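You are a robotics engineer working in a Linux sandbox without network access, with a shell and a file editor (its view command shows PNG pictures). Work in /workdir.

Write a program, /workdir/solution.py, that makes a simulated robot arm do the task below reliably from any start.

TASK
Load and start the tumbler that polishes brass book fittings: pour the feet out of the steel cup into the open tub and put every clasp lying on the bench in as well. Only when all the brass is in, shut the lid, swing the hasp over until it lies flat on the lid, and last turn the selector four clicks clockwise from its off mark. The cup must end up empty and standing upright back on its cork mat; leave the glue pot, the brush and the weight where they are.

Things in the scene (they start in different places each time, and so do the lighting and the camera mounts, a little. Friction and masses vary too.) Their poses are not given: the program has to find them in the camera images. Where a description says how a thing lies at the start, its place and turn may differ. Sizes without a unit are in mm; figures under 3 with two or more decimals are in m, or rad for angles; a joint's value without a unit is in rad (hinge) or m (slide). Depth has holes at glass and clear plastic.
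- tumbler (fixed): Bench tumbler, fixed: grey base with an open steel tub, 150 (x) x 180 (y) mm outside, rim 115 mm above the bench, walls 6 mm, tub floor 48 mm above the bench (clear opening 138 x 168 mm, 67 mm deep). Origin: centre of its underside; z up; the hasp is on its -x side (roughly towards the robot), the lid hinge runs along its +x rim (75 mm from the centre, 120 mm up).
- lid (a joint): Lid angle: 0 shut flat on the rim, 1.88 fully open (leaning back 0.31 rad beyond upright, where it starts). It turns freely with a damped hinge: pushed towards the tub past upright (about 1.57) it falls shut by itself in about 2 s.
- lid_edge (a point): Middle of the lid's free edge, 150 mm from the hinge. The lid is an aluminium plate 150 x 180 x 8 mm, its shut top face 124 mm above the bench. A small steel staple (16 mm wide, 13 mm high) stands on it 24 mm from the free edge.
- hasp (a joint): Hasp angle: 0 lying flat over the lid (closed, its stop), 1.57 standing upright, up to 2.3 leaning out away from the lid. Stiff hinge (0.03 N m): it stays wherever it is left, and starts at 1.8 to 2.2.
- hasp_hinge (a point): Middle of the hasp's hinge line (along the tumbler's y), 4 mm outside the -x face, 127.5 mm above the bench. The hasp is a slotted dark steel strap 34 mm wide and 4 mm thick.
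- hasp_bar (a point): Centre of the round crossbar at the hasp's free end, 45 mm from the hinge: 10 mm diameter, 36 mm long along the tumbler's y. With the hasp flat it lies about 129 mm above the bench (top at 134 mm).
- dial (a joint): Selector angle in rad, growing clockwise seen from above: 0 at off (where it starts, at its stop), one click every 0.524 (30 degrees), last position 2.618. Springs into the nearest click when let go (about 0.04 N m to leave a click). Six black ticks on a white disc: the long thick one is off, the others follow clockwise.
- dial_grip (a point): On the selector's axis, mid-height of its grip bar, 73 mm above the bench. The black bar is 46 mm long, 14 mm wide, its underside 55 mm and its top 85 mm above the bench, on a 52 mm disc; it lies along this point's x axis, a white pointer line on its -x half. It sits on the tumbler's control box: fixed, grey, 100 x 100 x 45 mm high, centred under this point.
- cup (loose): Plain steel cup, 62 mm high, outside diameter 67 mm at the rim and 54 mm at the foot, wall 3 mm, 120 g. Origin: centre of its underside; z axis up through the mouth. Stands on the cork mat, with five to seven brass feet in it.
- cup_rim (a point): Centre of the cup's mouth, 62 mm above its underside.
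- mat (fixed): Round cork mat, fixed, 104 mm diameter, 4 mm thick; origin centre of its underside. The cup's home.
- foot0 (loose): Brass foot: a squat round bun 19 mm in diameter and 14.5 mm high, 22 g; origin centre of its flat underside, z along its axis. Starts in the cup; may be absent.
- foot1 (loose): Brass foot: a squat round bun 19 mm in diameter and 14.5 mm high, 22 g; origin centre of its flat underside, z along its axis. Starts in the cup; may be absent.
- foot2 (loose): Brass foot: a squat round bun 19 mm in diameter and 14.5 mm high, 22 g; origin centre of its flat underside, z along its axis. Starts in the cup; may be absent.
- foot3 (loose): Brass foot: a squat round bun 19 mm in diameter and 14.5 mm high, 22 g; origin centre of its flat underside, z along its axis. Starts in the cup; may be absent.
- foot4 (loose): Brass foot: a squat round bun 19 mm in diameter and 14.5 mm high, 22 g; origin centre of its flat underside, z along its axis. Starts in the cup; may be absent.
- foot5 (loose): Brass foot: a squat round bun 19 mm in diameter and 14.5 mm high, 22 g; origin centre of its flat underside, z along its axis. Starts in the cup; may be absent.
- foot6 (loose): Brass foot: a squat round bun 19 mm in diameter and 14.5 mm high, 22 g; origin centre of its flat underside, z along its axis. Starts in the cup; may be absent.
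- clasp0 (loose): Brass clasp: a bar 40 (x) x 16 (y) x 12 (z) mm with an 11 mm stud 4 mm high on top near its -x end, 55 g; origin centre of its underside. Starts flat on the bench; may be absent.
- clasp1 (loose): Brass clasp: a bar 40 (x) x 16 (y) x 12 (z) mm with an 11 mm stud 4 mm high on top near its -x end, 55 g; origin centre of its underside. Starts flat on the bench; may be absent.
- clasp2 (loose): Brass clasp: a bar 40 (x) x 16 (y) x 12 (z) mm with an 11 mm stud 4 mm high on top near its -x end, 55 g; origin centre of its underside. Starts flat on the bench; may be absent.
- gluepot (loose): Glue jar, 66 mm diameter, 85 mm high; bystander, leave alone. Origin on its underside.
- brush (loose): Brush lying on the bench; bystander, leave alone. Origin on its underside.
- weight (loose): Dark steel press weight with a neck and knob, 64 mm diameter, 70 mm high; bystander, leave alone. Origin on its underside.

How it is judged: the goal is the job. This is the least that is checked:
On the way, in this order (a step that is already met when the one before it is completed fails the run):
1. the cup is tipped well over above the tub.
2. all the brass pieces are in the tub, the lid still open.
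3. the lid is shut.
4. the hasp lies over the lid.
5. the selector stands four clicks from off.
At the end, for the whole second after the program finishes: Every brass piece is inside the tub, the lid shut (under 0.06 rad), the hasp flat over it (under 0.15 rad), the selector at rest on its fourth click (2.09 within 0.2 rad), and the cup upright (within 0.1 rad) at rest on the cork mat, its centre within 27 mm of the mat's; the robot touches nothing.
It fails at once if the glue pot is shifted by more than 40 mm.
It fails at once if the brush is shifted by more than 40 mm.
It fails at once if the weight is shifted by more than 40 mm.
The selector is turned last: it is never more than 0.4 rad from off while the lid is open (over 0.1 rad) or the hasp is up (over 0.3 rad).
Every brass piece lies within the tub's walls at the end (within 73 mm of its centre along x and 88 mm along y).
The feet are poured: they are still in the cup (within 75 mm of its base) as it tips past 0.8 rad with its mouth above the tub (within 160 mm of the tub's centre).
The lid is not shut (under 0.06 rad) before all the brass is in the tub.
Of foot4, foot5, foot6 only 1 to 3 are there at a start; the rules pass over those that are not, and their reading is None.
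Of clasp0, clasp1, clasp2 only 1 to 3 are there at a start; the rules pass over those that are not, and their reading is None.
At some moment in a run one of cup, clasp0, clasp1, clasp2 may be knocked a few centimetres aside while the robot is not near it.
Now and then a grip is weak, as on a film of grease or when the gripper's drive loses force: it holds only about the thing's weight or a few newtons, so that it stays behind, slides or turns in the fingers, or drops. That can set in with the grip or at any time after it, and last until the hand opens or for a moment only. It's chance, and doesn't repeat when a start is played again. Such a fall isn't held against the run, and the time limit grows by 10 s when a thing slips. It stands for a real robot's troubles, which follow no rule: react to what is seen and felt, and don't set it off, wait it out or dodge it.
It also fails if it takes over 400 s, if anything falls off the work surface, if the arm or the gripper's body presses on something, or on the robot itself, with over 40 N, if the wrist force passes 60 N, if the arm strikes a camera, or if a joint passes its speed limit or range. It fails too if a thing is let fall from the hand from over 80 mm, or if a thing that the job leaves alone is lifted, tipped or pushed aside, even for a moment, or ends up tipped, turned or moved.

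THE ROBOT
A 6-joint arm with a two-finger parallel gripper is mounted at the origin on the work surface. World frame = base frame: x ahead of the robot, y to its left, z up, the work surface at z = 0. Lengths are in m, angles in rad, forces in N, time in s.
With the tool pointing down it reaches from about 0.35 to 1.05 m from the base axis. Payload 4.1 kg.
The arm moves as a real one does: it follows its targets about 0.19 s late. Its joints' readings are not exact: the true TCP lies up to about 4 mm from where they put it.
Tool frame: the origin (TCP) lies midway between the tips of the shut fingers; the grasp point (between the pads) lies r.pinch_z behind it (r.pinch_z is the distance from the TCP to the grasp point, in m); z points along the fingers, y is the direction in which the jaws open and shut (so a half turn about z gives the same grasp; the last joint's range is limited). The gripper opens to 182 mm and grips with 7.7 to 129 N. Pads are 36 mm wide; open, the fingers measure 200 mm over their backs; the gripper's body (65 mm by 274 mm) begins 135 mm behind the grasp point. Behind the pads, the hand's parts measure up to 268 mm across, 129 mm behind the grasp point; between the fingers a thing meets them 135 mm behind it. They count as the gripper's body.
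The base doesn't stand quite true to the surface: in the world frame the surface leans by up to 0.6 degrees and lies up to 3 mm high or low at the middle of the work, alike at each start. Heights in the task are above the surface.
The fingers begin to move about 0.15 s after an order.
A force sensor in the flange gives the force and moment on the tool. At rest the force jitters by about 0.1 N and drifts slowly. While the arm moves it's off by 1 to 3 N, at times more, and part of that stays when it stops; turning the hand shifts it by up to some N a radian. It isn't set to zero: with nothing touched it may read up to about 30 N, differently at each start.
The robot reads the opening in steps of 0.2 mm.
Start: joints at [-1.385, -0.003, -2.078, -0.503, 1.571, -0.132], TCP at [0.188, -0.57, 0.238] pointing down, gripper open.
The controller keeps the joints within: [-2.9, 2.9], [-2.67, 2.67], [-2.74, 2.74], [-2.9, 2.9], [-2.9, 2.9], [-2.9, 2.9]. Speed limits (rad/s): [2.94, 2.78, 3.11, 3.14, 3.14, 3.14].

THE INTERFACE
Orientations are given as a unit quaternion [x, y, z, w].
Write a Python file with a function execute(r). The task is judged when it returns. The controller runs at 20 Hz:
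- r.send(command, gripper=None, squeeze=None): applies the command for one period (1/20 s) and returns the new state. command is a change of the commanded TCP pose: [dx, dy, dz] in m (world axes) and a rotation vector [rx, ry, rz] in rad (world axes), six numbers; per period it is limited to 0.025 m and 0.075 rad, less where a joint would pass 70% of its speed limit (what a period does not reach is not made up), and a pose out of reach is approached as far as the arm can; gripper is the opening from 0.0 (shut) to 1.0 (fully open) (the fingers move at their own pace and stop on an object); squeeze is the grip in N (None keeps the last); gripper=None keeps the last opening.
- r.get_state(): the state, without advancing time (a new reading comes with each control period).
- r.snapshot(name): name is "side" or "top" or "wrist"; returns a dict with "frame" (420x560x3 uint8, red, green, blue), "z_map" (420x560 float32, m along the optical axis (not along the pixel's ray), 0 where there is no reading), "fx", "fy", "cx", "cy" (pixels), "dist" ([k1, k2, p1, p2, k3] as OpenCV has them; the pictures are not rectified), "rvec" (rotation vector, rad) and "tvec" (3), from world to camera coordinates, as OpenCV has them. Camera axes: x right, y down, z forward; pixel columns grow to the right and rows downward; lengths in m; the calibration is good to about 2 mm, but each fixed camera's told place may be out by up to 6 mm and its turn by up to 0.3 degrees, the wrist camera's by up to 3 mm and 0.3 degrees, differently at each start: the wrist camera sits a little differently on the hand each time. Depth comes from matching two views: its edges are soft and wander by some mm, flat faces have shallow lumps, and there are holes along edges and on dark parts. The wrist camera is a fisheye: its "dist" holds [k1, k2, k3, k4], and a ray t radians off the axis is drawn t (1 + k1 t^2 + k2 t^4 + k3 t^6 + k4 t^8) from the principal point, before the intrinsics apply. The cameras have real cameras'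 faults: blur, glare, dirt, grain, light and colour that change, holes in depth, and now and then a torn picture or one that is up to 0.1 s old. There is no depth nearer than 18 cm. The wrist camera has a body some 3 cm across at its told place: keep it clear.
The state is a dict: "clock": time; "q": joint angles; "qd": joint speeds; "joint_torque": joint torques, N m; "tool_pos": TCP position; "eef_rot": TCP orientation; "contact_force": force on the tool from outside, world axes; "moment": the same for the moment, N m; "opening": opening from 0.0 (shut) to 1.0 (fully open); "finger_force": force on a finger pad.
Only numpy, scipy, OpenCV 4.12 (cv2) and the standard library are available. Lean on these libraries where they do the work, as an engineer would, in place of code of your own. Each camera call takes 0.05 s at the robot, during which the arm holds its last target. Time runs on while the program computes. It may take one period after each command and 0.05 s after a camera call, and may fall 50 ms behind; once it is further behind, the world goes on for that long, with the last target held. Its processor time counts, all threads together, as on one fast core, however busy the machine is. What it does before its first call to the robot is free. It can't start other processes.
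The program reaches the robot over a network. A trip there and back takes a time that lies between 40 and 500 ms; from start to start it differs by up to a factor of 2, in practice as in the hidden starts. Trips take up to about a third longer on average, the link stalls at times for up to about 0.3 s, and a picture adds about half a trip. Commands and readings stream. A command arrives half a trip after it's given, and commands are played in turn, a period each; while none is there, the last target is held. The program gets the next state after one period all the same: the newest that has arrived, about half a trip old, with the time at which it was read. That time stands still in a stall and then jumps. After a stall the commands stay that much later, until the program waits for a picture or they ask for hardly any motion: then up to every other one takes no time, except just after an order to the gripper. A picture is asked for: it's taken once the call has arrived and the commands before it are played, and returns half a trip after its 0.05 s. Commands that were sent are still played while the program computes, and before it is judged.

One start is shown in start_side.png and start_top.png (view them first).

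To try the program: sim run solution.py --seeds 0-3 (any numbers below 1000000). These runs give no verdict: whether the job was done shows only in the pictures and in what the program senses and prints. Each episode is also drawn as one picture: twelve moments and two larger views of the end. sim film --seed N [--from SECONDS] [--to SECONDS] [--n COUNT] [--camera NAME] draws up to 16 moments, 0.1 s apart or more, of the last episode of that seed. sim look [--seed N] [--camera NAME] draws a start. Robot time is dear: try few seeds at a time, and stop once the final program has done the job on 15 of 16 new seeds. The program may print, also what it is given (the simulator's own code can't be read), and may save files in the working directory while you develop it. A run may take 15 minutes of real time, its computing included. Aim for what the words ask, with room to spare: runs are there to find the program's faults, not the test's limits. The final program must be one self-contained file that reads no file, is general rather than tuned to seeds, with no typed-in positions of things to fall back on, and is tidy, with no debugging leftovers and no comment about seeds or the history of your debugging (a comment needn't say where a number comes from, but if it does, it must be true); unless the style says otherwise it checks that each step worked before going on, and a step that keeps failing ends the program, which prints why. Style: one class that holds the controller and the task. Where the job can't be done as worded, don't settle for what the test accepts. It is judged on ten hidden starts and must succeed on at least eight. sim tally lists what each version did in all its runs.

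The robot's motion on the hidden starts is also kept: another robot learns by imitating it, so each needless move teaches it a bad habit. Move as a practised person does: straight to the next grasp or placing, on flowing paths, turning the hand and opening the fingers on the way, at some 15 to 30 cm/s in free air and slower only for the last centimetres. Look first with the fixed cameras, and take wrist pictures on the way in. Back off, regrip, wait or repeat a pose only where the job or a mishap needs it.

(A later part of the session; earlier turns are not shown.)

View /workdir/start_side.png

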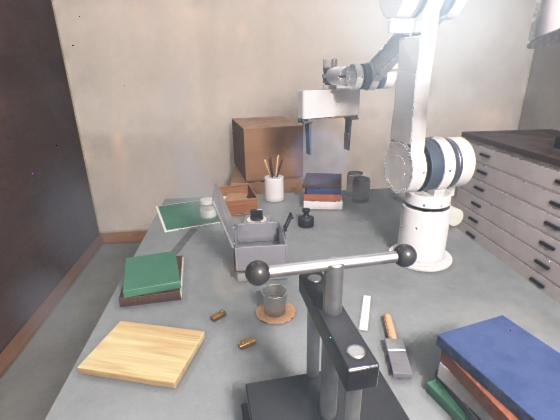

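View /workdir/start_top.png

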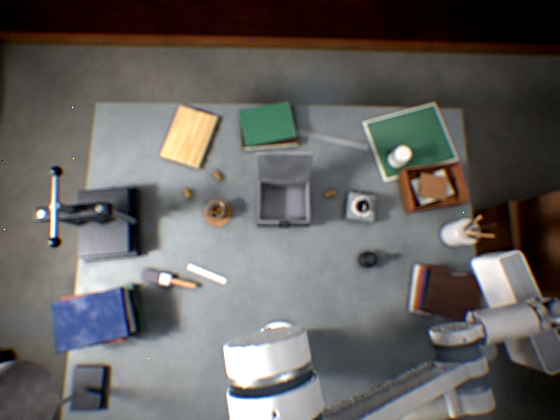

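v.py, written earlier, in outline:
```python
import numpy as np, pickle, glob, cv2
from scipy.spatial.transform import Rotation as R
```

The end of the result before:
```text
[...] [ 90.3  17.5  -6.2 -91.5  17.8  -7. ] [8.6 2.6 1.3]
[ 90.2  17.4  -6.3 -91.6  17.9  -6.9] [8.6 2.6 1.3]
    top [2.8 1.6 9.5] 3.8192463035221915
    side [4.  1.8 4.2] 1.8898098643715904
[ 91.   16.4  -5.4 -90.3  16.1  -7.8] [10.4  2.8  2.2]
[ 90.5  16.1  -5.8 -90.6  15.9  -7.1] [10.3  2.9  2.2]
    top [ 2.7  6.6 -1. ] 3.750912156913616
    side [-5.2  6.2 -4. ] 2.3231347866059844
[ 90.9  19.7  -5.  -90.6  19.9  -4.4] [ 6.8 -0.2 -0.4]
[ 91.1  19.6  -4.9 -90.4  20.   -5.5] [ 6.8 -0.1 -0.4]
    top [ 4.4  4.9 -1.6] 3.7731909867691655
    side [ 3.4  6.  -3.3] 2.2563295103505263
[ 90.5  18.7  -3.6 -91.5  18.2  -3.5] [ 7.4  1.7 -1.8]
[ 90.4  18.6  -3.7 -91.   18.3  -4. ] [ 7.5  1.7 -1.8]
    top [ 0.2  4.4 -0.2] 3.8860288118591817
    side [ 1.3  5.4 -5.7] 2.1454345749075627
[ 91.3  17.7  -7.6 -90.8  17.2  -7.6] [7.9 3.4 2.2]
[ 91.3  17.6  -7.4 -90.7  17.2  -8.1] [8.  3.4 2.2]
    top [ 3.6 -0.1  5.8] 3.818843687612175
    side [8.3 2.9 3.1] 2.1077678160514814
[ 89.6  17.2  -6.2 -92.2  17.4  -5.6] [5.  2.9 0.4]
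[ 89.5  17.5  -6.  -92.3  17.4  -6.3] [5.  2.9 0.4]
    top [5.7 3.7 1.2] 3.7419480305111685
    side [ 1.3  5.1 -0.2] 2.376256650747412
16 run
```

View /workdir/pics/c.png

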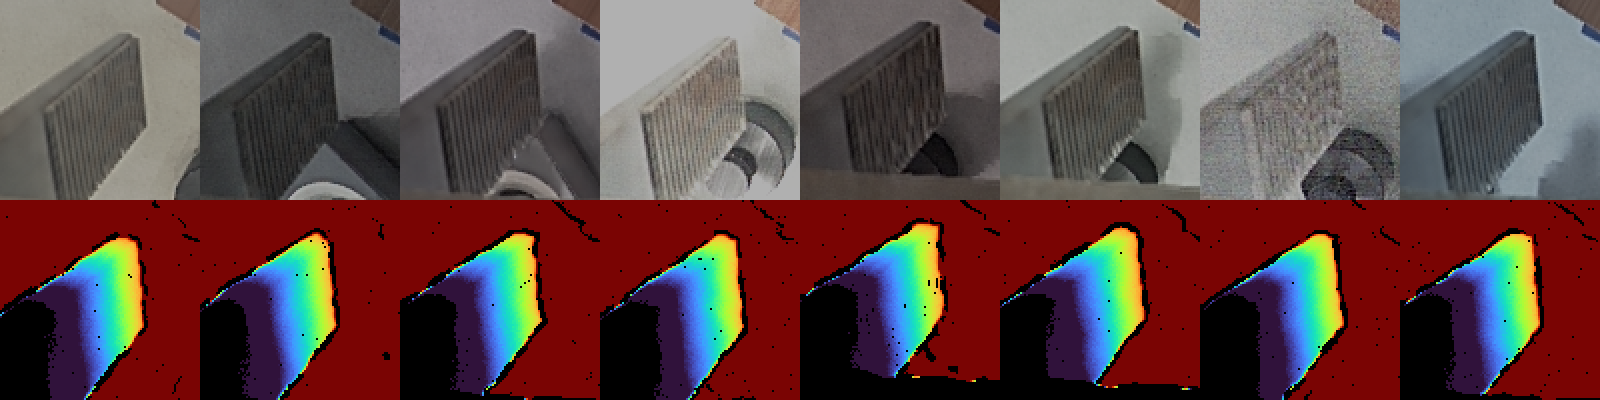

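```bash
cd /workdir; cat > v5.py <<'E'
from v import *
from scipy import ndimage as ni
out=[]
for f in fs:
    d=pickle.load(open(f,'rb'));s=d['top'][0]
    K=np.array([[s['fx'],0,s['cx']],[0,s['fy'],s['cy']],[0,0,1]])
    X,Y=np.meshgrid(np.arange(.85,.2,-.003),np.arange(.55,-.55,-.003),indexing='ij')
    uv=cv2.projectPoints(np.c_[X.ravel(),Y.ravel(),0*X.ravel()],s['rvec'],s['tvec'],K,s['dist'])[0].reshape(*X.shape,2).astype(np.float32)
    im=cv2.remap(s['frame'],uv,None,cv2.INTER_LINEAR)
    c=np.log(cv2.GaussianBlur(im.astype(np.float32),(0,0),1)+12);y=(c[...,0]+c[...,1])/2-c[...,2];y-=np.median(y)
    out.append(np.hstack([im[...,::-1],cv2.applyColorMap(np.clip(y/.8*255,0,255).astype(np.uint8),cv2.COLORMAP_TURBO)]))
cv2.imwrite('pics/c.png',np.vstack([np.hstack(out[i:i+3]) for i in range(0,24,3)]))
E
python3 v5.py
```

View /workdir/pics/c.png

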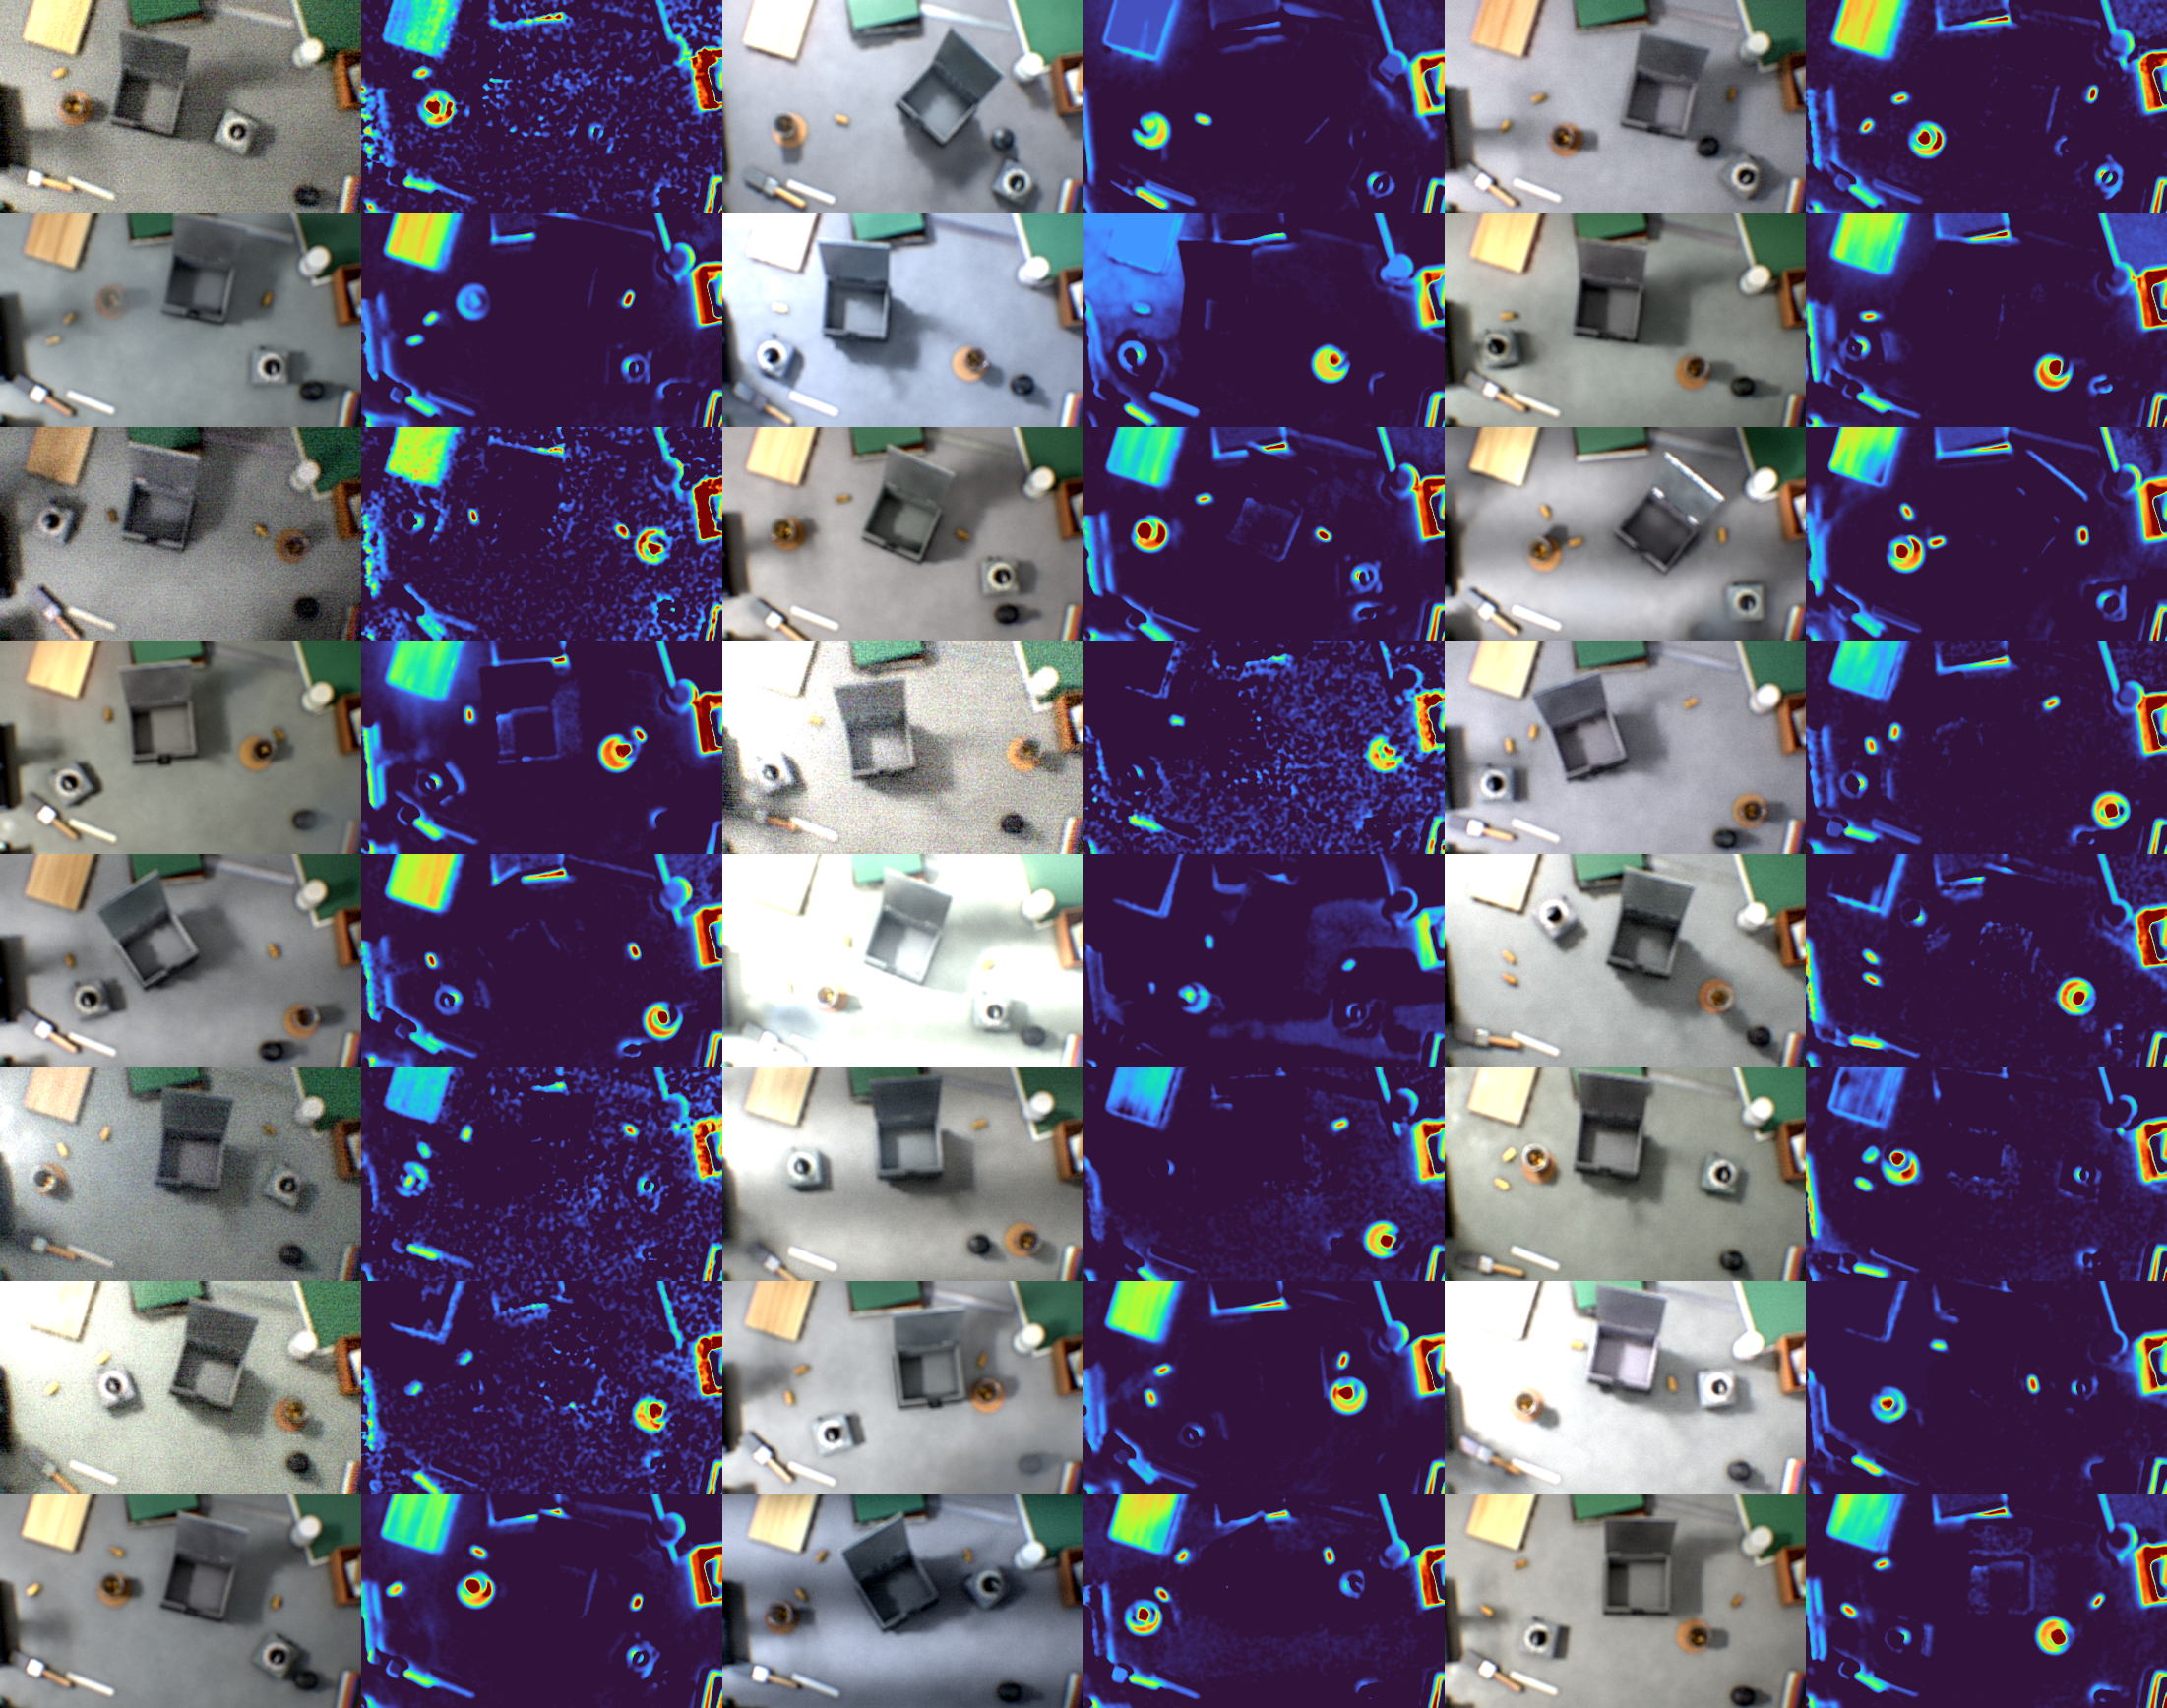

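```bash
cd /workdir; cat > solution.py <<'E'
"""Load the tumbler with the brass, shut and latch its lid, and set its selector.

A hand pose is (x, y, z, yaw, pitch) with the jaws' axis level: pitch 0 points
the fingers down, and a positive pitch swings them towards the heading `yaw`,
which is the side the wrist camera is on. Units are m, rad, N and s.
"""
from types import SimpleNamespace

import cv2
import numpy as np
from scipy import ndimage
from scipy.optimize import least_squares
from scipy.spatial import ConvexHull
from scipy.spatial.transform import Rotation

# Arm and hand; the link lengths were fitted to the robot's joint and tool readings.
PERIOD = 0.05
SHOULDER_Z, SIDE_OFFSET = 0.31158, 0.0787
UPPER_ARM, FOREARM, WRIST_LINK, HAND_LENGTH = 0.44826, 0.42654, 0.22274, 0.31554
JOINT_RANGE = np.array([2.9, 2.67, 2.74, 2.9, 2.9, 2.9])
STROKE, PAD_HALF, FINGER_THICK = 0.182, 0.018, 0.010
FAST, NEAR, SLOW = 0.27, 0.14, 0.06
TURN_RATE, JOINT_RATE = 1.15, 1.5

# The things of the task.
TUB_X, TUB_Y, TUB_WALL, TUB_RIM, TUB_FLOOR = 0.075, 0.090, 0.006, 0.115, 0.048
LID_HINGE_Z, LID_LENGTH, LID_HALF_THICK, LID_OPEN = 0.120, 0.150, 0.004, 1.88
HASP_X, HASP_Z, HASP_LENGTH, HASP_BAR_R, HASP_FLAT_TOP = -0.079, 0.1275, 0.045, 0.005, 0.134
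CUP_HEIGHT, CUP_FOOT_R, CUP_RIM_R, CUP_WALL = 0.062, 0.027, 0.0335, 0.003
MAT_R, MAT_THICK = 0.052, 0.004
BOX_TOP, BAR_TOP, BAR_LENGTH, BAR_WIDTH, CLICK = 0.045, 0.085, 0.046, 0.014, np.pi / 6
POUR_TILT = 2.2

# Plan-view grid for obstacles, and the margins by which they are grown.
CELL, GRID_ORIGIN, GRID_SHAPE = 0.004, np.array([-0.1, -1.0]), (325, 500)
MARGINS = (0.0, 0.008, 0.012, 0.02, 0.032, 0.064, 0.08)
UP = np.array([0.0, 0.0, 1.0])


class Mishap(Exception):
    """A step did not work; it may be tried again."""


class GiveUp(Exception):
    """The job cannot be finished."""


class TumblerJob:
    def __init__(self, robot):
        self.r = robot
        self.state = robot.get_state()
        self.adopt_measured_pose()
        self.jaw = STROKE
        self.rays = {}
        self.cells = GRID_ORIGIN + CELL * np.stack(np.indices(GRID_SHAPE), axis=-1)
        self.lid_open, self.poured = True, False
        self.pieces, self.loaded = [], 0

    # ------------------------------------------------------------------ geometry

    @staticmethod
    def wrap(angle, period=2 * np.pi):
        return (angle + period / 2) % period - period / 2

    @staticmethod
    def heading(angle):
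        return np.stack([np.cos(angle), np.sin(angle), np.zeros_like(angle)], axis=-1)

    @staticmethod
    def lattice(*axes):
        return np.stack(np.meshgrid(*axes, indexing="ij"), axis=-1).reshape(-1, len(axes))

    @staticmethod
    def disc(radius, cell=CELL):
        n = round(radius / cell)
        return (np.hypot(*np.mgrid[-n:n + 1, -n:n + 1]) <= n + 0.3).astype(np.uint8)

    @classmethod
    def axes(cls, pose):
        """Rotation matrices of one or many poses."""
        yaw, pitch = pose[..., 3], pose[..., 4, None]
        ahead = cls.heading(yaw)
        return np.stack([ahead * np.cos(pitch) + UP * np.sin(pitch), cls.heading(yaw - np.pi / 2),
                         ahead * np.sin(pitch) - UP * np.cos(pitch)], axis=-1)

    def pose_with(self, point, yaw, pitch=0.0, in_tool=(0.0, 0.0, 0.0)):
        """The pose that brings the tool-frame point `in_tool` to `point`."""
        bearing = np.arctan2(point[1], point[0])
        pose = np.r_[point, bearing + self.wrap(yaw - bearing), pitch]
        pose[:3] -= self.axes(pose) @ in_tool
        return pose

    @staticmethod
    def raised(pose, height):
        return pose + [0, 0, height, 0, 0]

    def bench_z(self, xy):
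        return xy[..., :2] @ self.bench[:2] + self.bench[2]

    def tub_axes(self, tub=None):
        yaw = (self.tub if tub is None else tub)[3]
        return np.column_stack([self.heading(yaw), self.heading(yaw + np.pi / 2), UP])

    def from_tub(self, *point):
        return self.tub[:3] + self.tub_axes() @ point

    def to_tub(self, points):
        return (points - self.tub[:3]) @ self.tub_axes()

    def solve_arm(self, poses):
        """Elbow-up inverse kinematics: joints, feasibility and points along the links."""
        axes = self.axes(poses)
        tool_x, tool_y, tool_z = axes[..., 0], axes[..., 1], axes[..., 2]
        wrist = poses[:, :3] - HAND_LENGTH * tool_z
        reach = np.maximum(np.hypot(wrist[:, 0], wrist[:, 1]), SIDE_OFFSET)
        q1 = np.arctan2(wrist[:, 1], wrist[:, 0]) - np.arcsin(SIDE_OFFSET / reach)
        out, side = self.heading(q1), self.heading(q1 + np.pi / 2)
        q5 = np.arccos(np.clip(-(tool_z * side).sum(1), -1, 1))
        lean = np.arctan2(-tool_z[:, 2], (tool_z * out).sum(1)) % (2 * np.pi)
        link = out * np.sin(lean)[:, None] + UP * np.cos(lean)[:, None]
        q6 = np.arctan2((link * tool_y).sum(1) * -1, (link * tool_x).sum(1))
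        knuckle = wrist - WRIST_LINK * link
        u, v = (knuckle * out).sum(1), knuckle[:, 2] - SHOULDER_Z
        bend = (u * u + v * v - UPPER_ARM ** 2 - FOREARM ** 2) / (2 * UPPER_ARM * FOREARM)
        q3 = -np.arccos(np.clip(bend, -1, 1))
        q2 = np.arctan2(u, v) + np.arctan2(FOREARM * np.sin(q3), UPPER_ARM + FOREARM * np.cos(q3))
        q = np.column_stack([q1, q2, q3, lean - q2 + q3, q5, q6])
        feasible = ((np.abs(q) < JOINT_RANGE - 0.1).all(1) & (bend < 0.96)
                    & (np.sin(q5) > 0.3) & (q[:, 3] > -1.9) & (u > 0.2))
        elbow = UPPER_ARM * (out * np.sin(q2)[:, None] + UP * np.cos(q2)[:, None]) + SHOULDER_Z * UP
        forearm_end, housing_end = knuckle - 0.05 * side, knuckle - 0.09 * side
        spans = [(wrist + 0.04 * tool_z, wrist - 0.03 * tool_z, 2), (wrist, knuckle, 5),
                 (knuckle, housing_end, 3), (forearm_end, elbow, 8)]
        links = np.concatenate([np.linspace(a, b, n, axis=1) for a, b, n in spans], axis=1)
        return q, feasible, links

    # ----------------------------------------------------------------- obstacles

    @staticmethod
    def cell_of(points):
        index = np.rint((points[..., :2] - GRID_ORIGIN) / CELL).astype(int)
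        return index[..., 0].clip(0, GRID_SHAPE[0] - 1), index[..., 1].clip(0, GRID_SHAPE[1] - 1)

    def within(self, centre, radius):
        return np.hypot(self.cells[..., 0] - centre[0], self.cells[..., 1] - centre[1]) < radius

    def tub_cells(self):
        local = (self.cells - self.tub[:2]) @ self.tub_axes()[:2, :2]
        return local[..., 0], np.abs(local[..., 1])

    def fixed_heights(self):
        """Heights above the bench of all but the cup and the brass."""
        x, y = self.tub_cells()
        tub = np.where((np.abs(x) < TUB_X + 0.01) & (y < TUB_Y + 0.01), TUB_FLOOR, 0.0)
        outline = (np.abs(x) < TUB_X + 0.002) & (y < TUB_Y + 0.002)
        if self.lid_open:
            tub[outline & ((np.abs(x) > TUB_X - TUB_WALL) | (y > TUB_Y - TUB_WALL))] = TUB_RIM
            lid = (x > TUB_X - 0.005) & (x < TUB_X - LID_LENGTH * np.cos(LID_OPEN) + 0.012)
            lid &= y < TUB_Y + 0.002
            tub[lid] = np.minimum(LID_HINGE_Z - (x[lid] - TUB_X + 0.005) * np.tan(LID_OPEN),
                                  LID_HINGE_Z + LID_LENGTH * np.sin(LID_OPEN))
        else:
            tub[outline] = HASP_FLAT_TOP + 0.003
        tub[(x < -TUB_X + 0.002) & (x > HASP_X - 0.036) & (y < 0.02)] = HASP_Z + 0.05
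        return np.maximum(self.clutter, tub).astype(np.float32)

    def build_map(self, cup=True, skip=None):
        """Grow the obstacles by each margin, leaving out what is being handled."""
        heights = self.fixed_heights()
        if cup:
            middle = self.cup.base + CUP_HEIGHT / 2 * self.cup.axis
            upright = self.cup.axis[2] > 0.95
            cells = self.within(middle, CUP_RIM_R + (0.002 if upright else 0.012))
            top = middle[2] - self.bench_z(middle) + CUP_RIM_R
            heights[cells] = np.maximum(heights[cells], top)
        for piece in self.pieces:
            if piece is not skip:
                along = self.heading(piece.yaw) * (piece.length - piece.width) / 2
                for end in (piece.at - along, piece.at + along):
                    cells = self.within(end, piece.width / 2 + 0.003)
                    heights[cells] = np.maximum(heights[cells], 0.015)
        self.map, grown = {}, 0.0
        for margin in MARGINS:
            heights = cv2.dilate(heights, self.disc(margin - grown))
            self.map[margin], grown = heights, margin

    def sink(self, points, margin):
        """For each pose, how deep its points dip into the grown obstacles."""
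        return (self.map[margin][self.cell_of(points)] + self.bench_z(points) - points[..., 2]).max(1)

    def placed(self, poses, points):
        return poses[:, None, :3] + points @ self.axes(poses).transpose(0, 2, 1)

    def finger_points(self, jaw):
        inner, outer = jaw / 2, jaw / 2 + FINGER_THICK
        return self.lattice(np.linspace(-PAD_HALF, PAD_HALF, 4), [-outer, -inner, inner, outer],
                            [0, -0.012, -0.025, -0.045, -0.07, -0.1, -0.13])

    def body_points(self):
        housing = self.lattice([-0.033, 0, 0.033], np.linspace(-0.137, 0.137, 11),
                               np.linspace(-0.141, -0.265, 5))
        camera = self.lattice([0.06, 0.098], [-0.023, 0.013], [-0.225, -0.261])
        return np.vstack([housing, camera])

    def cup_points(self, held):
        across = np.cross([0, 1, 0], held.axis)
        turn = np.linspace(0, 2 * np.pi, 16, endpoint=False)[:, None]
        ring = np.cos(turn) * across + np.sin(turn) * np.cross(held.axis, across)
        return held.base + np.vstack([ring * CUP_FOOT_R, ring * CUP_RIM_R + CUP_HEIGHT * held.axis])

    def lift_needed(self, poses, tips, tip_margin=0.02, tip_gap=0.025):
        """How far each pose must rise for hand, arm and the points `tips` to pass with room."""
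        links = self.solve_arm(poses)[2]
        return np.max([self.sink(self.placed(poses, tips), tip_margin) + tip_gap,
                       self.sink(self.placed(poses, self.body_points()), 0.02) + 0.015,
                       self.sink(links, 0.064) + 0.064], axis=0)

    def crowding(self, poses, jaw):
        """For each pose a cost in seconds for being near obstacles; inf if it cannot be taken."""
        _, feasible, links = self.solve_arm(poses)
        fingers = self.placed(poses, self.finger_points(jaw))
        body = self.placed(poses, self.body_points())
        cost = np.where(feasible, 0.0, np.inf)
        for margin, price in ((0.0, np.inf), (0.008, 6), (0.012, 1.5), (0.02, 0.4)):
            cost[self.sink(fingers, margin) > 0.002] += price
        for margin, price in ((0.0, np.inf), (0.008, 20), (0.012, 8), (0.02, 3), (0.032, 0.7)):
            cost[self.sink(body, margin) > -0.6 * margin] += price
        for margin, price in ((0.032, np.inf), (0.064, 10), (0.08, 1)):
            cost[self.sink(links, margin) > -margin] += price
        return cost

    # -------------------------------------------------------------------- motion

    def adopt_measured_pose(self):
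        self.rotation = Rotation.from_quat(self.state["eef_rot"])
        axes, position = self.rotation.as_matrix(), self.state["tool_pos"]
        yaw = np.arctan2(axes[0, 1], -axes[1, 1])
        self.pose = self.pose_with(position, yaw, np.arctan2(axes[2, 0], -axes[2, 2]))

    def step(self, pose, jaw=None, squeeze=None):
        rotation = Rotation.from_matrix(self.axes(pose))
        command = np.r_[pose[:3] - self.pose[:3], (rotation * self.rotation.inv()).as_rotvec()]
        if jaw is not None:
            self.jaw = jaw
        self.state = self.r.send(command, gripper=None if jaw is None else jaw / STROKE, squeeze=squeeze)
        self.pose, self.rotation = pose, rotation

    def pause(self, seconds):
        for _ in range(round(seconds / PERIOD)):
            self.step(self.pose)

    def gap(self):
        return self.state["opening"] * STROKE

    @staticmethod
    def turn_time(change):
        return np.hypot(change[..., 3], 1.2 * change[..., 4]) / TURN_RATE

    def travel_time(self, a, b):
        return np.hypot(np.linalg.norm((b - a)[..., :3], axis=-1) / FAST, self.turn_time(b - a))

    @staticmethod
    def arch(progress, heights):
        """The lowest concave profile that is nowhere under `heights`."""
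        floor = heights.min() - 1
        points = np.vstack([np.c_[progress, heights], [[progress[0], floor], [progress[-1], floor]]])
        top = np.sort(ConvexHull(points).vertices)[:-2]
        return np.interp(progress, progress[top], heights[top])

    def route(self, start, goal, load=None, speed=FAST):
        """Waypoints of a flat arc from `start` to `goal` over whatever lies between."""
        progress = np.linspace(0, 1, 41)
        poses = start + progress[:, None] * (goal - start)
        radius = np.hypot(poses[:, 0], poses[:, 1])
        poses[:, :2] *= np.maximum(1, min(radius[0], radius[-1], 0.45) / radius)[:, None]
        tips = self.finger_points(min(self.jaw, 0.1))
        lift = self.lift_needed(poses, tips if load is None else np.vstack([tips, load])).clip(0)
        lift[[0, -1]] = 0
        poses[:, 2] = self.arch(progress, poses[:, 2] + lift)
        return [(pose, speed) for pose in poses[1:]]

    def trajectory(self, waypoints):
        """One pose per period through (pose, speed) waypoints, with the corners blended."""
        poses, speeds = [self.pose[None]], []
        for pose, speed in waypoints:
            n = int(self.travel_time(poses[-1][-1], pose) / 0.06) + 1
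            poses.append(np.linspace(poses[-1][-1], pose, n + 1)[1:])
            speeds += [speed] * n
        poses = np.vstack(poses)
        change, q = np.diff(poses, axis=0), self.solve_arm(poses)[0]
        joint_change = np.abs(np.diff(q, axis=0)).max(1)
        if joint_change.max() > 1 or (np.abs(q) > JOINT_RANGE).any():
            raise Mishap("the path leaves the joints' range")
        durations = np.max([np.linalg.norm(change[:, :3], axis=1) / speeds, self.turn_time(change),
                            joint_change / JOINT_RATE], axis=0) + 1e-6
        times, blend = np.r_[0, np.cumsum(durations)], np.hanning(11)
        ticks = np.arange(-4, times[-1] / PERIOD + 5) * PERIOD
        samples = np.column_stack([np.interp(ticks, times, column) for column in poses.T])
        return ndimage.convolve1d(samples, blend / blend.sum(), axis=0, mode="nearest")[1:]

    def move(self, waypoints, jaw=None, jaw_at=0.0, holding=None, max_force=25.0):
        """Follow the waypoints, setting the jaws on the way; stop if the load is lost or on a bump."""
        path = self.trajectory(waypoints)
        rest_force = self.state["contact_force"]
        for i, pose in enumerate(path):
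            velocity = pose - self.pose
            self.step(pose, jaw if i == int(jaw_at * len(path)) else None)
            if np.linalg.norm(self.state["contact_force"] - rest_force) > max_force:
                self.move_back(path[:i][-12:])
                raise Mishap("the hand met something")
            if holding is not None and self.gap() < holding:
                for share in (0.8, 0.55, 0.3, 0.1):
                    self.step(self.pose + share * velocity)
                raise Mishap("the load slipped out of the fingers")

    def move_back(self, path):
        for pose in path[::-1]:
            self.step(pose)

    def grip(self, squeeze):
        """Shut the fingers until they stop; return the width of what they hold."""
        self.step(self.pose, 0.0, squeeze)
        start, gaps = self.gap(), []
        for _ in range(50):
            self.step(self.pose)
            gaps.append((self.state["clock"], self.gap()))
            earlier = [gap for clock, gap in gaps if clock < self.state["clock"] - 0.08]
            if earlier and self.gap() < start - 0.003 and earlier[-1] - self.gap() < 0.0005:
                break
        self.jaw = self.gap()
        return self.jaw

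    def release(self, jaw):
        start = self.gap()
        self.step(self.pose, jaw)
        for _ in range(30):
            self.step(self.pose)
            if self.gap() > min(start + 0.003, jaw - 0.002):
                break

    # ------------------------------------------------------------------- cameras

    def look(self, name="wrist"):
        """A picture as world points with their height above the bench and their colour."""
        if name == "wrist":
            self.pause(0.15)
        shot = self.r.snapshot(name)
        self.state = self.r.get_state()
        depth = shot["z_map"]
        if name not in self.rays:
            matrix = np.array([[shot["fx"], 0, shot["cx"]], [0, shot["fy"], shot["cy"]], [0, 0, 1]])
            pixels = np.indices(depth.shape, np.float32)[::-1].reshape(2, -1).T[:, None].copy()
            undistort = cv2.fisheye.undistortPoints if name == "wrist" else cv2.undistortPoints
            flat = undistort(pixels, matrix, np.asarray(shot["dist"], float))
            self.rays[name] = np.dstack([flat.reshape(*depth.shape, 2), np.ones_like(depth)])
        to_camera = cv2.Rodrigues(np.asarray(shot["rvec"], float))[0]
        eye = -to_camera.T @ shot["tvec"]
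        rays = cv2.transform(self.rays[name], to_camera.T)
        smooth = cv2.medianBlur(depth, 3)
        valid = (smooth > 0) & ((depth == 0) | (np.abs(depth - smooth) < 0.02))
        points = rays[valid] * smooth[valid, None] + eye.astype(np.float32)
        colour = np.log(cv2.blur(shot["frame"], (3, 3))[valid] + np.float32(12))
        yellow = (colour[:, 0] + colour[:, 1]) / 2 - colour[:, 2]
        plane, on_bench = self.fit_bench(points)
        height = points[:, 2] - (points[:, :2] @ plane[:2] + plane[2])
        if len(on_bench):
            yellow -= np.median(yellow[on_bench])
        keep = (height > -0.02) & (points[:, 0] > GRID_ORIGIN[0]) & (np.abs(points[:, 1]) < -GRID_ORIGIN[1])
        keep &= ~self.on_robot(points, name)
        return SimpleNamespace(points=points[keep], height=height[keep], yellow=yellow[keep], eye=eye,
                               plane=plane, frame=shot["frame"], rays=rays, valid=valid)

    def fit_bench(self, points):
        """The bench's plane z = ax + by + c in one picture, and the indices of points on it."""
        plane = getattr(self, "bench", np.zeros(3))
        sample = np.arange(0, len(points), 23)
        design = np.c_[points[sample, :2], np.ones(len(sample))]
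        in_reach = np.hypot(design[:, 0], design[:, 1]) < 0.85
        for band in (0.016, 0.008, 0.005, 0.004):
            on = in_reach & (np.abs(points[sample, 2] - design @ plane) < band)
            if on.sum() < 150:
                break
            hold = np.diag([0.3, 0.3, 0.0])
            plane = np.linalg.lstsq(np.vstack([design[on], hold]),
                                    np.r_[points[sample[on], 2], hold @ plane], rcond=None)[0]
        return plane, sample[on]

    def on_robot(self, points, camera):
        x, y, z = ((points - self.pose[:3].astype(np.float32)) @ self.axes(self.pose).astype(np.float32)).T
        x, y, half = np.abs(x), np.abs(y), self.gap() / 2
        if camera == "wrist":
            return (x < 0.04) & (((z < 0.008) & (y > half - 0.004) & (y < half + 0.022))
                                 | ((z < -0.1) & (y < 0.15)))
        found = (x < 0.06) & (y < half + 0.05) & (z < 0.04) & (z > -0.2)
        found |= (x < 0.12) & (y < 0.18) & (z < -0.1) & (z > -0.42)
        high = np.flatnonzero(points[:, 2] > 0.2)
        links = self.solve_arm(self.pose[None])[2][0]
        found[high] |= (np.linalg.norm(points[high, None] - links, axis=2) < 0.14).any(1)
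        return found | (np.hypot(points[:, 0], points[:, 1]) < 0.27) | (points[:, 2] > 0.45)

    def plan_view(self, view, values, sigma, among=slice(None)):
        """Smoothed mean of a per-point quantity on the grid, and the density of points."""
        index = np.ravel_multi_index(self.cell_of(view.points[among]), GRID_SHAPE)
        total, count = (cv2.GaussianBlur(np.bincount(index, weights, np.prod(GRID_SHAPE))
                                         .reshape(GRID_SHAPE).astype(np.float32), (0, 0), sigma / CELL)
                        for weights in (values[among], None))
        return total / np.maximum(count, 1e-6), count

    def top_heights(self, view):
        heights = np.zeros(GRID_SHAPE, np.float32)
        np.maximum.at(heights, self.cell_of(view.points), view.height.astype(np.float32))
        return heights

    # ---------------------------------------------------------------- perception

    def fit_tub(self, view, guess):
        """Fit (x, y, z, yaw) of the tumbler's faces to a picture; None if too little shows."""
        x, y = np.eye(3)[:2]
        faces = []
        for inset, facing in ((0.0, 1), (TUB_WALL, -1)):
            for sign in (1, -1):
                for normal, along, far, wide in ((x, y, TUB_X, TUB_Y), (y, x, TUB_Y, TUB_X)):
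                    faces.append((sign * (far - inset) * normal + 0.083 * UP, along, UP,
                                  facing * sign * normal, wide - inset, 0.03))
        angle = LID_OPEN if self.lid_open else 0.0
        along, outer = -np.cos(angle) * x + np.sin(angle) * UP, np.sin(angle) * x + np.cos(angle) * UP
        for normal in (outer, -outer):
            centre = TUB_X * x + LID_HINGE_Z * UP + LID_LENGTH / 2 * along + LID_HALF_THICK * normal
            faces.append((centre, y, along, normal, TUB_Y, LID_LENGTH / 2))
        faces.append((TUB_FLOOR * UP, x, y, UP, TUB_X - TUB_WALL, TUB_Y - TUB_WALL))
        eye = (view.eye - guess[:3]) @ self.tub_axes(guess)
        faces = [face for face in faces if (eye - face[0]) @ face[3] > 0]
        frames = np.array([face[1:4] for face in faces])
        origins = np.array([frame @ face[0] for frame, face in zip(frames, faces)])
        halves = np.array([(*face[4:], 0.0) for face in faces])

        def offsets(tub, points):
            local = (points - tub[:3]) @ self.tub_axes(tub)
            local = (local @ frames.reshape(-1, 3).T).reshape(len(points), -1, 3) - origins
            return np.linalg.norm((np.abs(local) - halves).clip(0), axis=2)

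        points = view.points[(view.height > 0.042) & (np.hypot(*(view.points[:, :2] - guess[:2]).T) < 0.16)]
        points = points[::len(points) // 1500 + 1]
        if len(points) < 300:
            return None
        points = points[offsets(guess, points).min(1) < 0.018]
        if len(points) < 300:
            return None
        tub = least_squares(lambda tub: np.r_[offsets(tub, points).min(1), 0.05 * (tub - guess)], guess,
                            loss="cauchy", f_scale=0.002, x_scale=[1, 1, 1, 10], max_nfev=25, xtol=1e-4).x
        distance = offsets(tub, points)
        support = np.bincount(distance.argmin(1)[distance.min(1) < 0.004], minlength=len(faces))
        if (support @ (np.abs(frames[:, 2]) > 0.9)).min() < 20:
            return None
        return tub

    def find_tub(self, view):
        """The open lid is the one high, wide plate that leans away from the robot."""
        band = (view.height > 0.19) & (view.height < 0.25)
        occupied = np.zeros(GRID_SHAPE, np.uint8)
        occupied[self.cell_of(view.points[band])] = 1
        count, labels = cv2.connectedComponents(cv2.dilate(occupied, self.disc(CELL)))
        labels = labels[self.cell_of(view.points[band])]
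        for label in np.argsort(-np.bincount(labels, minlength=count)):
            points = view.points[band][labels == label].astype(float)
            if len(points) < 100:
                break
            spread, directions = np.linalg.eigh(np.cov(points.T))
            normal, centre = directions[:, 0], points.mean(0)
            normal = normal * -np.sign(normal[:2] @ centre[:2])
            if abs(np.sqrt(12 * spread[2]) - 2 * TUB_Y) < 0.04 and abs(normal[2] + np.cos(LID_OPEN)) < 0.2:
                yaw = np.arctan2(-normal[1], -normal[0])
                back = TUB_X - LID_HALF_THICK - (centre[2] - LID_HINGE_Z) / np.tan(LID_OPEN)
                origin = centre - back * self.heading(yaw)
                tub = self.fit_tub(view, np.r_[origin[:2], self.bench_z(origin), yaw])
                if tub is not None:
                    return tub
        raise Mishap("the tumbler is not in the top picture")

    def find_round_thing(self, heights, density, rings, allowed):
        """Where the heights best match rings of (inner radius, outer radius, height)."""
        radius = CELL * np.hypot(*np.mgrid[-22:23, -22:23])
        seen, misfit = (density > 0.15).astype(np.float32), 0
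        for inner, outer, height in rings:
            ring = ((radius >= inner) & (radius < outer)).astype(np.float32)
            error = seen * np.minimum(np.abs(heights - height), 0.03) + (1 - seen) * 0.012
            misfit = misfit + cv2.filter2D(error, -1, ring / ring.sum()) / len(rings)
        misfit[~allowed] = 1
        best = np.unravel_index(misfit.argmin(), GRID_SHAPE)
        return np.r_[self.cells[best], self.bench_z(self.cells[best])], misfit[best]

    def survey(self):
        """Find everything, and map the obstacles, from the two fixed cameras."""
        top, side = self.look("top"), self.look("side")
        self.bench = (top.plane + side.plane) / 2
        self.tub = self.find_tub(top)
        side_tub = self.fit_tub(side, self.tub)
        self.offset = {"top": np.zeros(2), "side": np.zeros(2)}
        if side_tub is not None:
            half = (side_tub - self.tub)[:2] / 2
            self.offset = {"top": half, "side": -half}
            self.tub[:2] += half
        top.points[:, :2] += self.offset["top"]
        side.points[:, :2] += self.offset["side"]
        self.tub[2] = self.bench_z(self.tub)

        x, y = self.tub_cells()
        tumbler = (x > -TUB_X - 0.016) & (x < 0.15) & (y < TUB_Y + 0.016)
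        tumbler |= (x > -0.13) & (x < 0) & (y < 0.035)
        self.in_reach = self.within((0, 0), 0.9) & ~self.within((0, 0), 0.3)
        heights, density = self.plan_view(top, top.height, 0.003)
        free = self.in_reach & ~tumbler
        cup, cup_misfit = self.find_round_thing(
            heights, density, ((0, 0.014, 0.022), (0.024, 0.033, 0.042), (0.043, 0.052, 0.004)), free)
        self.dial, dial_misfit = self.find_round_thing(
            heights, density, ((0, 0.008, 0.075), (0.028, 0.046, 0.046), (0.074, 0.082, 0.0)), free)
        print("misfit", cup_misfit, dial_misfit)  # DEBUG
        if max(cup_misfit, dial_misfit) > 0.013:
            raise Mishap("the cup or the selector is not in the top picture")
        self.cup = SimpleNamespace(base=cup + MAT_THICK * UP, axis=UP)
        self.mat, self.mat_measured = cup, False

        solid = np.maximum(*(cv2.medianBlur(cv2.morphologyEx(
            self.top_heights(view), cv2.MORPH_CLOSE, np.ones((3, 3))), 3) for view in (top, side)))
        solid[tumbler | self.within(cup, 0.048)] = 0
        level = self.plan_view(top, top.height, 0.006)[0]
        level[tumbler | self.within(cup, MAT_R + 0.006)] = 0
        _, labels, stats, _ = cv2.connectedComponentsWithStats((level > 0.007).astype(np.uint8))
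        large = (stats[:, cv2.CC_STAT_AREA] * CELL ** 2 > 0.0016)[labels] & (labels > 0)
        self.clutter = np.where(large | (solid > 0.026), solid, 0).astype(np.float32)
        self.pieces = []
        for view in (top, side):
            self.spot_pieces(view)

    def open_bench(self, margin):
        """Cells in reach that are clear of the clutter, the tumbler and the cup."""
        x, y = self.tub_cells()
        taken = (self.clutter > 0) | ((np.abs(x) < TUB_X + 0.004) & (y < TUB_Y + 0.004))
        taken |= self.within(self.cup.base + CUP_HEIGHT / 2 * self.cup.axis, CUP_RIM_R)
        return self.in_reach & (cv2.dilate(taken.astype(np.uint8), self.disc(margin)) == 0)

    def spot_pieces(self, view):
        """Add likely brass from a fixed camera: small bumps on the bench that are yellowish."""
        free = self.open_bench(0.012) & ~self.within(self.mat, MAT_R + 0.006)
        low = (view.height < 0.025) & free[self.cell_of(view.points)]
        contrasts = []
        for values in (view.height, view.yellow):
            fine, density = self.plan_view(view, values, 0.007, low)
            contrasts.append(fine - self.plan_view(view, values, 0.03, low)[0])
        bump, tint = contrasts
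        score = np.where(free & (density > 0.25), (bump / 0.004).clip(None, 1.5) + (tint / 0.15).clip(None, 1.5), 0)
        score[(bump < 0.0015) | (tint < 0.01)] = 0
        score = cv2.GaussianBlur(score.astype(np.float32), (0, 0), 1)
        peaks = (score == cv2.dilate(score, self.disc(0.024))) & (score > 1.0)
        for xy, s, b, t in zip(self.cells[peaks], score[peaks], bump[peaks], tint[peaks]):
            print("  spot", xy.round(3), round(s, 2), round(b * 1000, 1), round(t, 2))  # DEBUG
            if s > 1.5 and all(np.hypot(*(piece.at[:2] - xy)) > 0.03 for piece in self.pieces):
                near = (np.hypot(*(view.points[:, :2] - xy).T) < 0.028) & low
                weights = (view.yellow[near] - np.median(view.yellow[near])).clip(1e-3) ** 2
                along = np.linalg.eigh(np.cov(view.points[near, :2].T, aweights=weights))[1][:, 1]
                self.pieces.append(SimpleNamespace(at=np.r_[xy, self.bench_z(xy)], length=0.04, width=0.016,
                                                   yaw=np.arctan2(along[1], along[0]), fresh=False))


def execute(r):
    TumblerJob(r).run()
E
cat > t1.py <<'E'
from v import *
import solution as S, time,sys
np.set_printoptions(precision=3,suppress=True,linewidth=170)
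class Fake:
    pinch_z=.0115
    def __init__(s,d):s.d=d
    def get_state(s):return s.d['s']
    def snapshot(s,n):return s.d[n][0]
    def send(s,*a,**k):return s.d['s']
if __name__=='__main__':
  log,pics=pickle.load(open('data/k.pkl','rb'))
  for p in pics[:8]:
    j=S.TumblerJob(Fake(p));print(j.solve_arm(j.pose[None])[0][0]-p['s']['q'])
  out=[]
  for i,f in enumerate(fs):
    j=S.TumblerJob(Fake(pickle.load(open(f,'rb'))));t=time.process_time()
    try:j.survey()
    except S.Mishap as e:print(i,e);out.append(out[-1]*0);continue
    t1=time.process_time();j.build_map();print(i,'tub',j.tub,'cup',j.cup.base,'dial',j.dial,len(j.pieces),j.offset['top'],round(t1-t,2),round(time.process_time()-t1,3))
    H=j.map[0.0];im=cv2.applyColorMap((np.sqrt(np.clip(H/.4,0,1))*255).astype(np.uint8),cv2.COLORMAP_TURBO)
    for p in j.pieces:cv2.circle(im,tuple(int(a) for a in j.cell_of(p.at)[::-1]),8,(255,255,255))
    cv2.circle(im,tuple(int(a) for a in j.cell_of(j.dial)[::-1]),35,(0,255,255))
    out.append(im[270:20:-1,::-1])
  cv2.imwrite('pics/c.png',np.vstack([np.hstack(out[i:i+4]) for i in range(0,24,4)]))
E
OMP_NUM_THREADS=1 python3 t1.py
```

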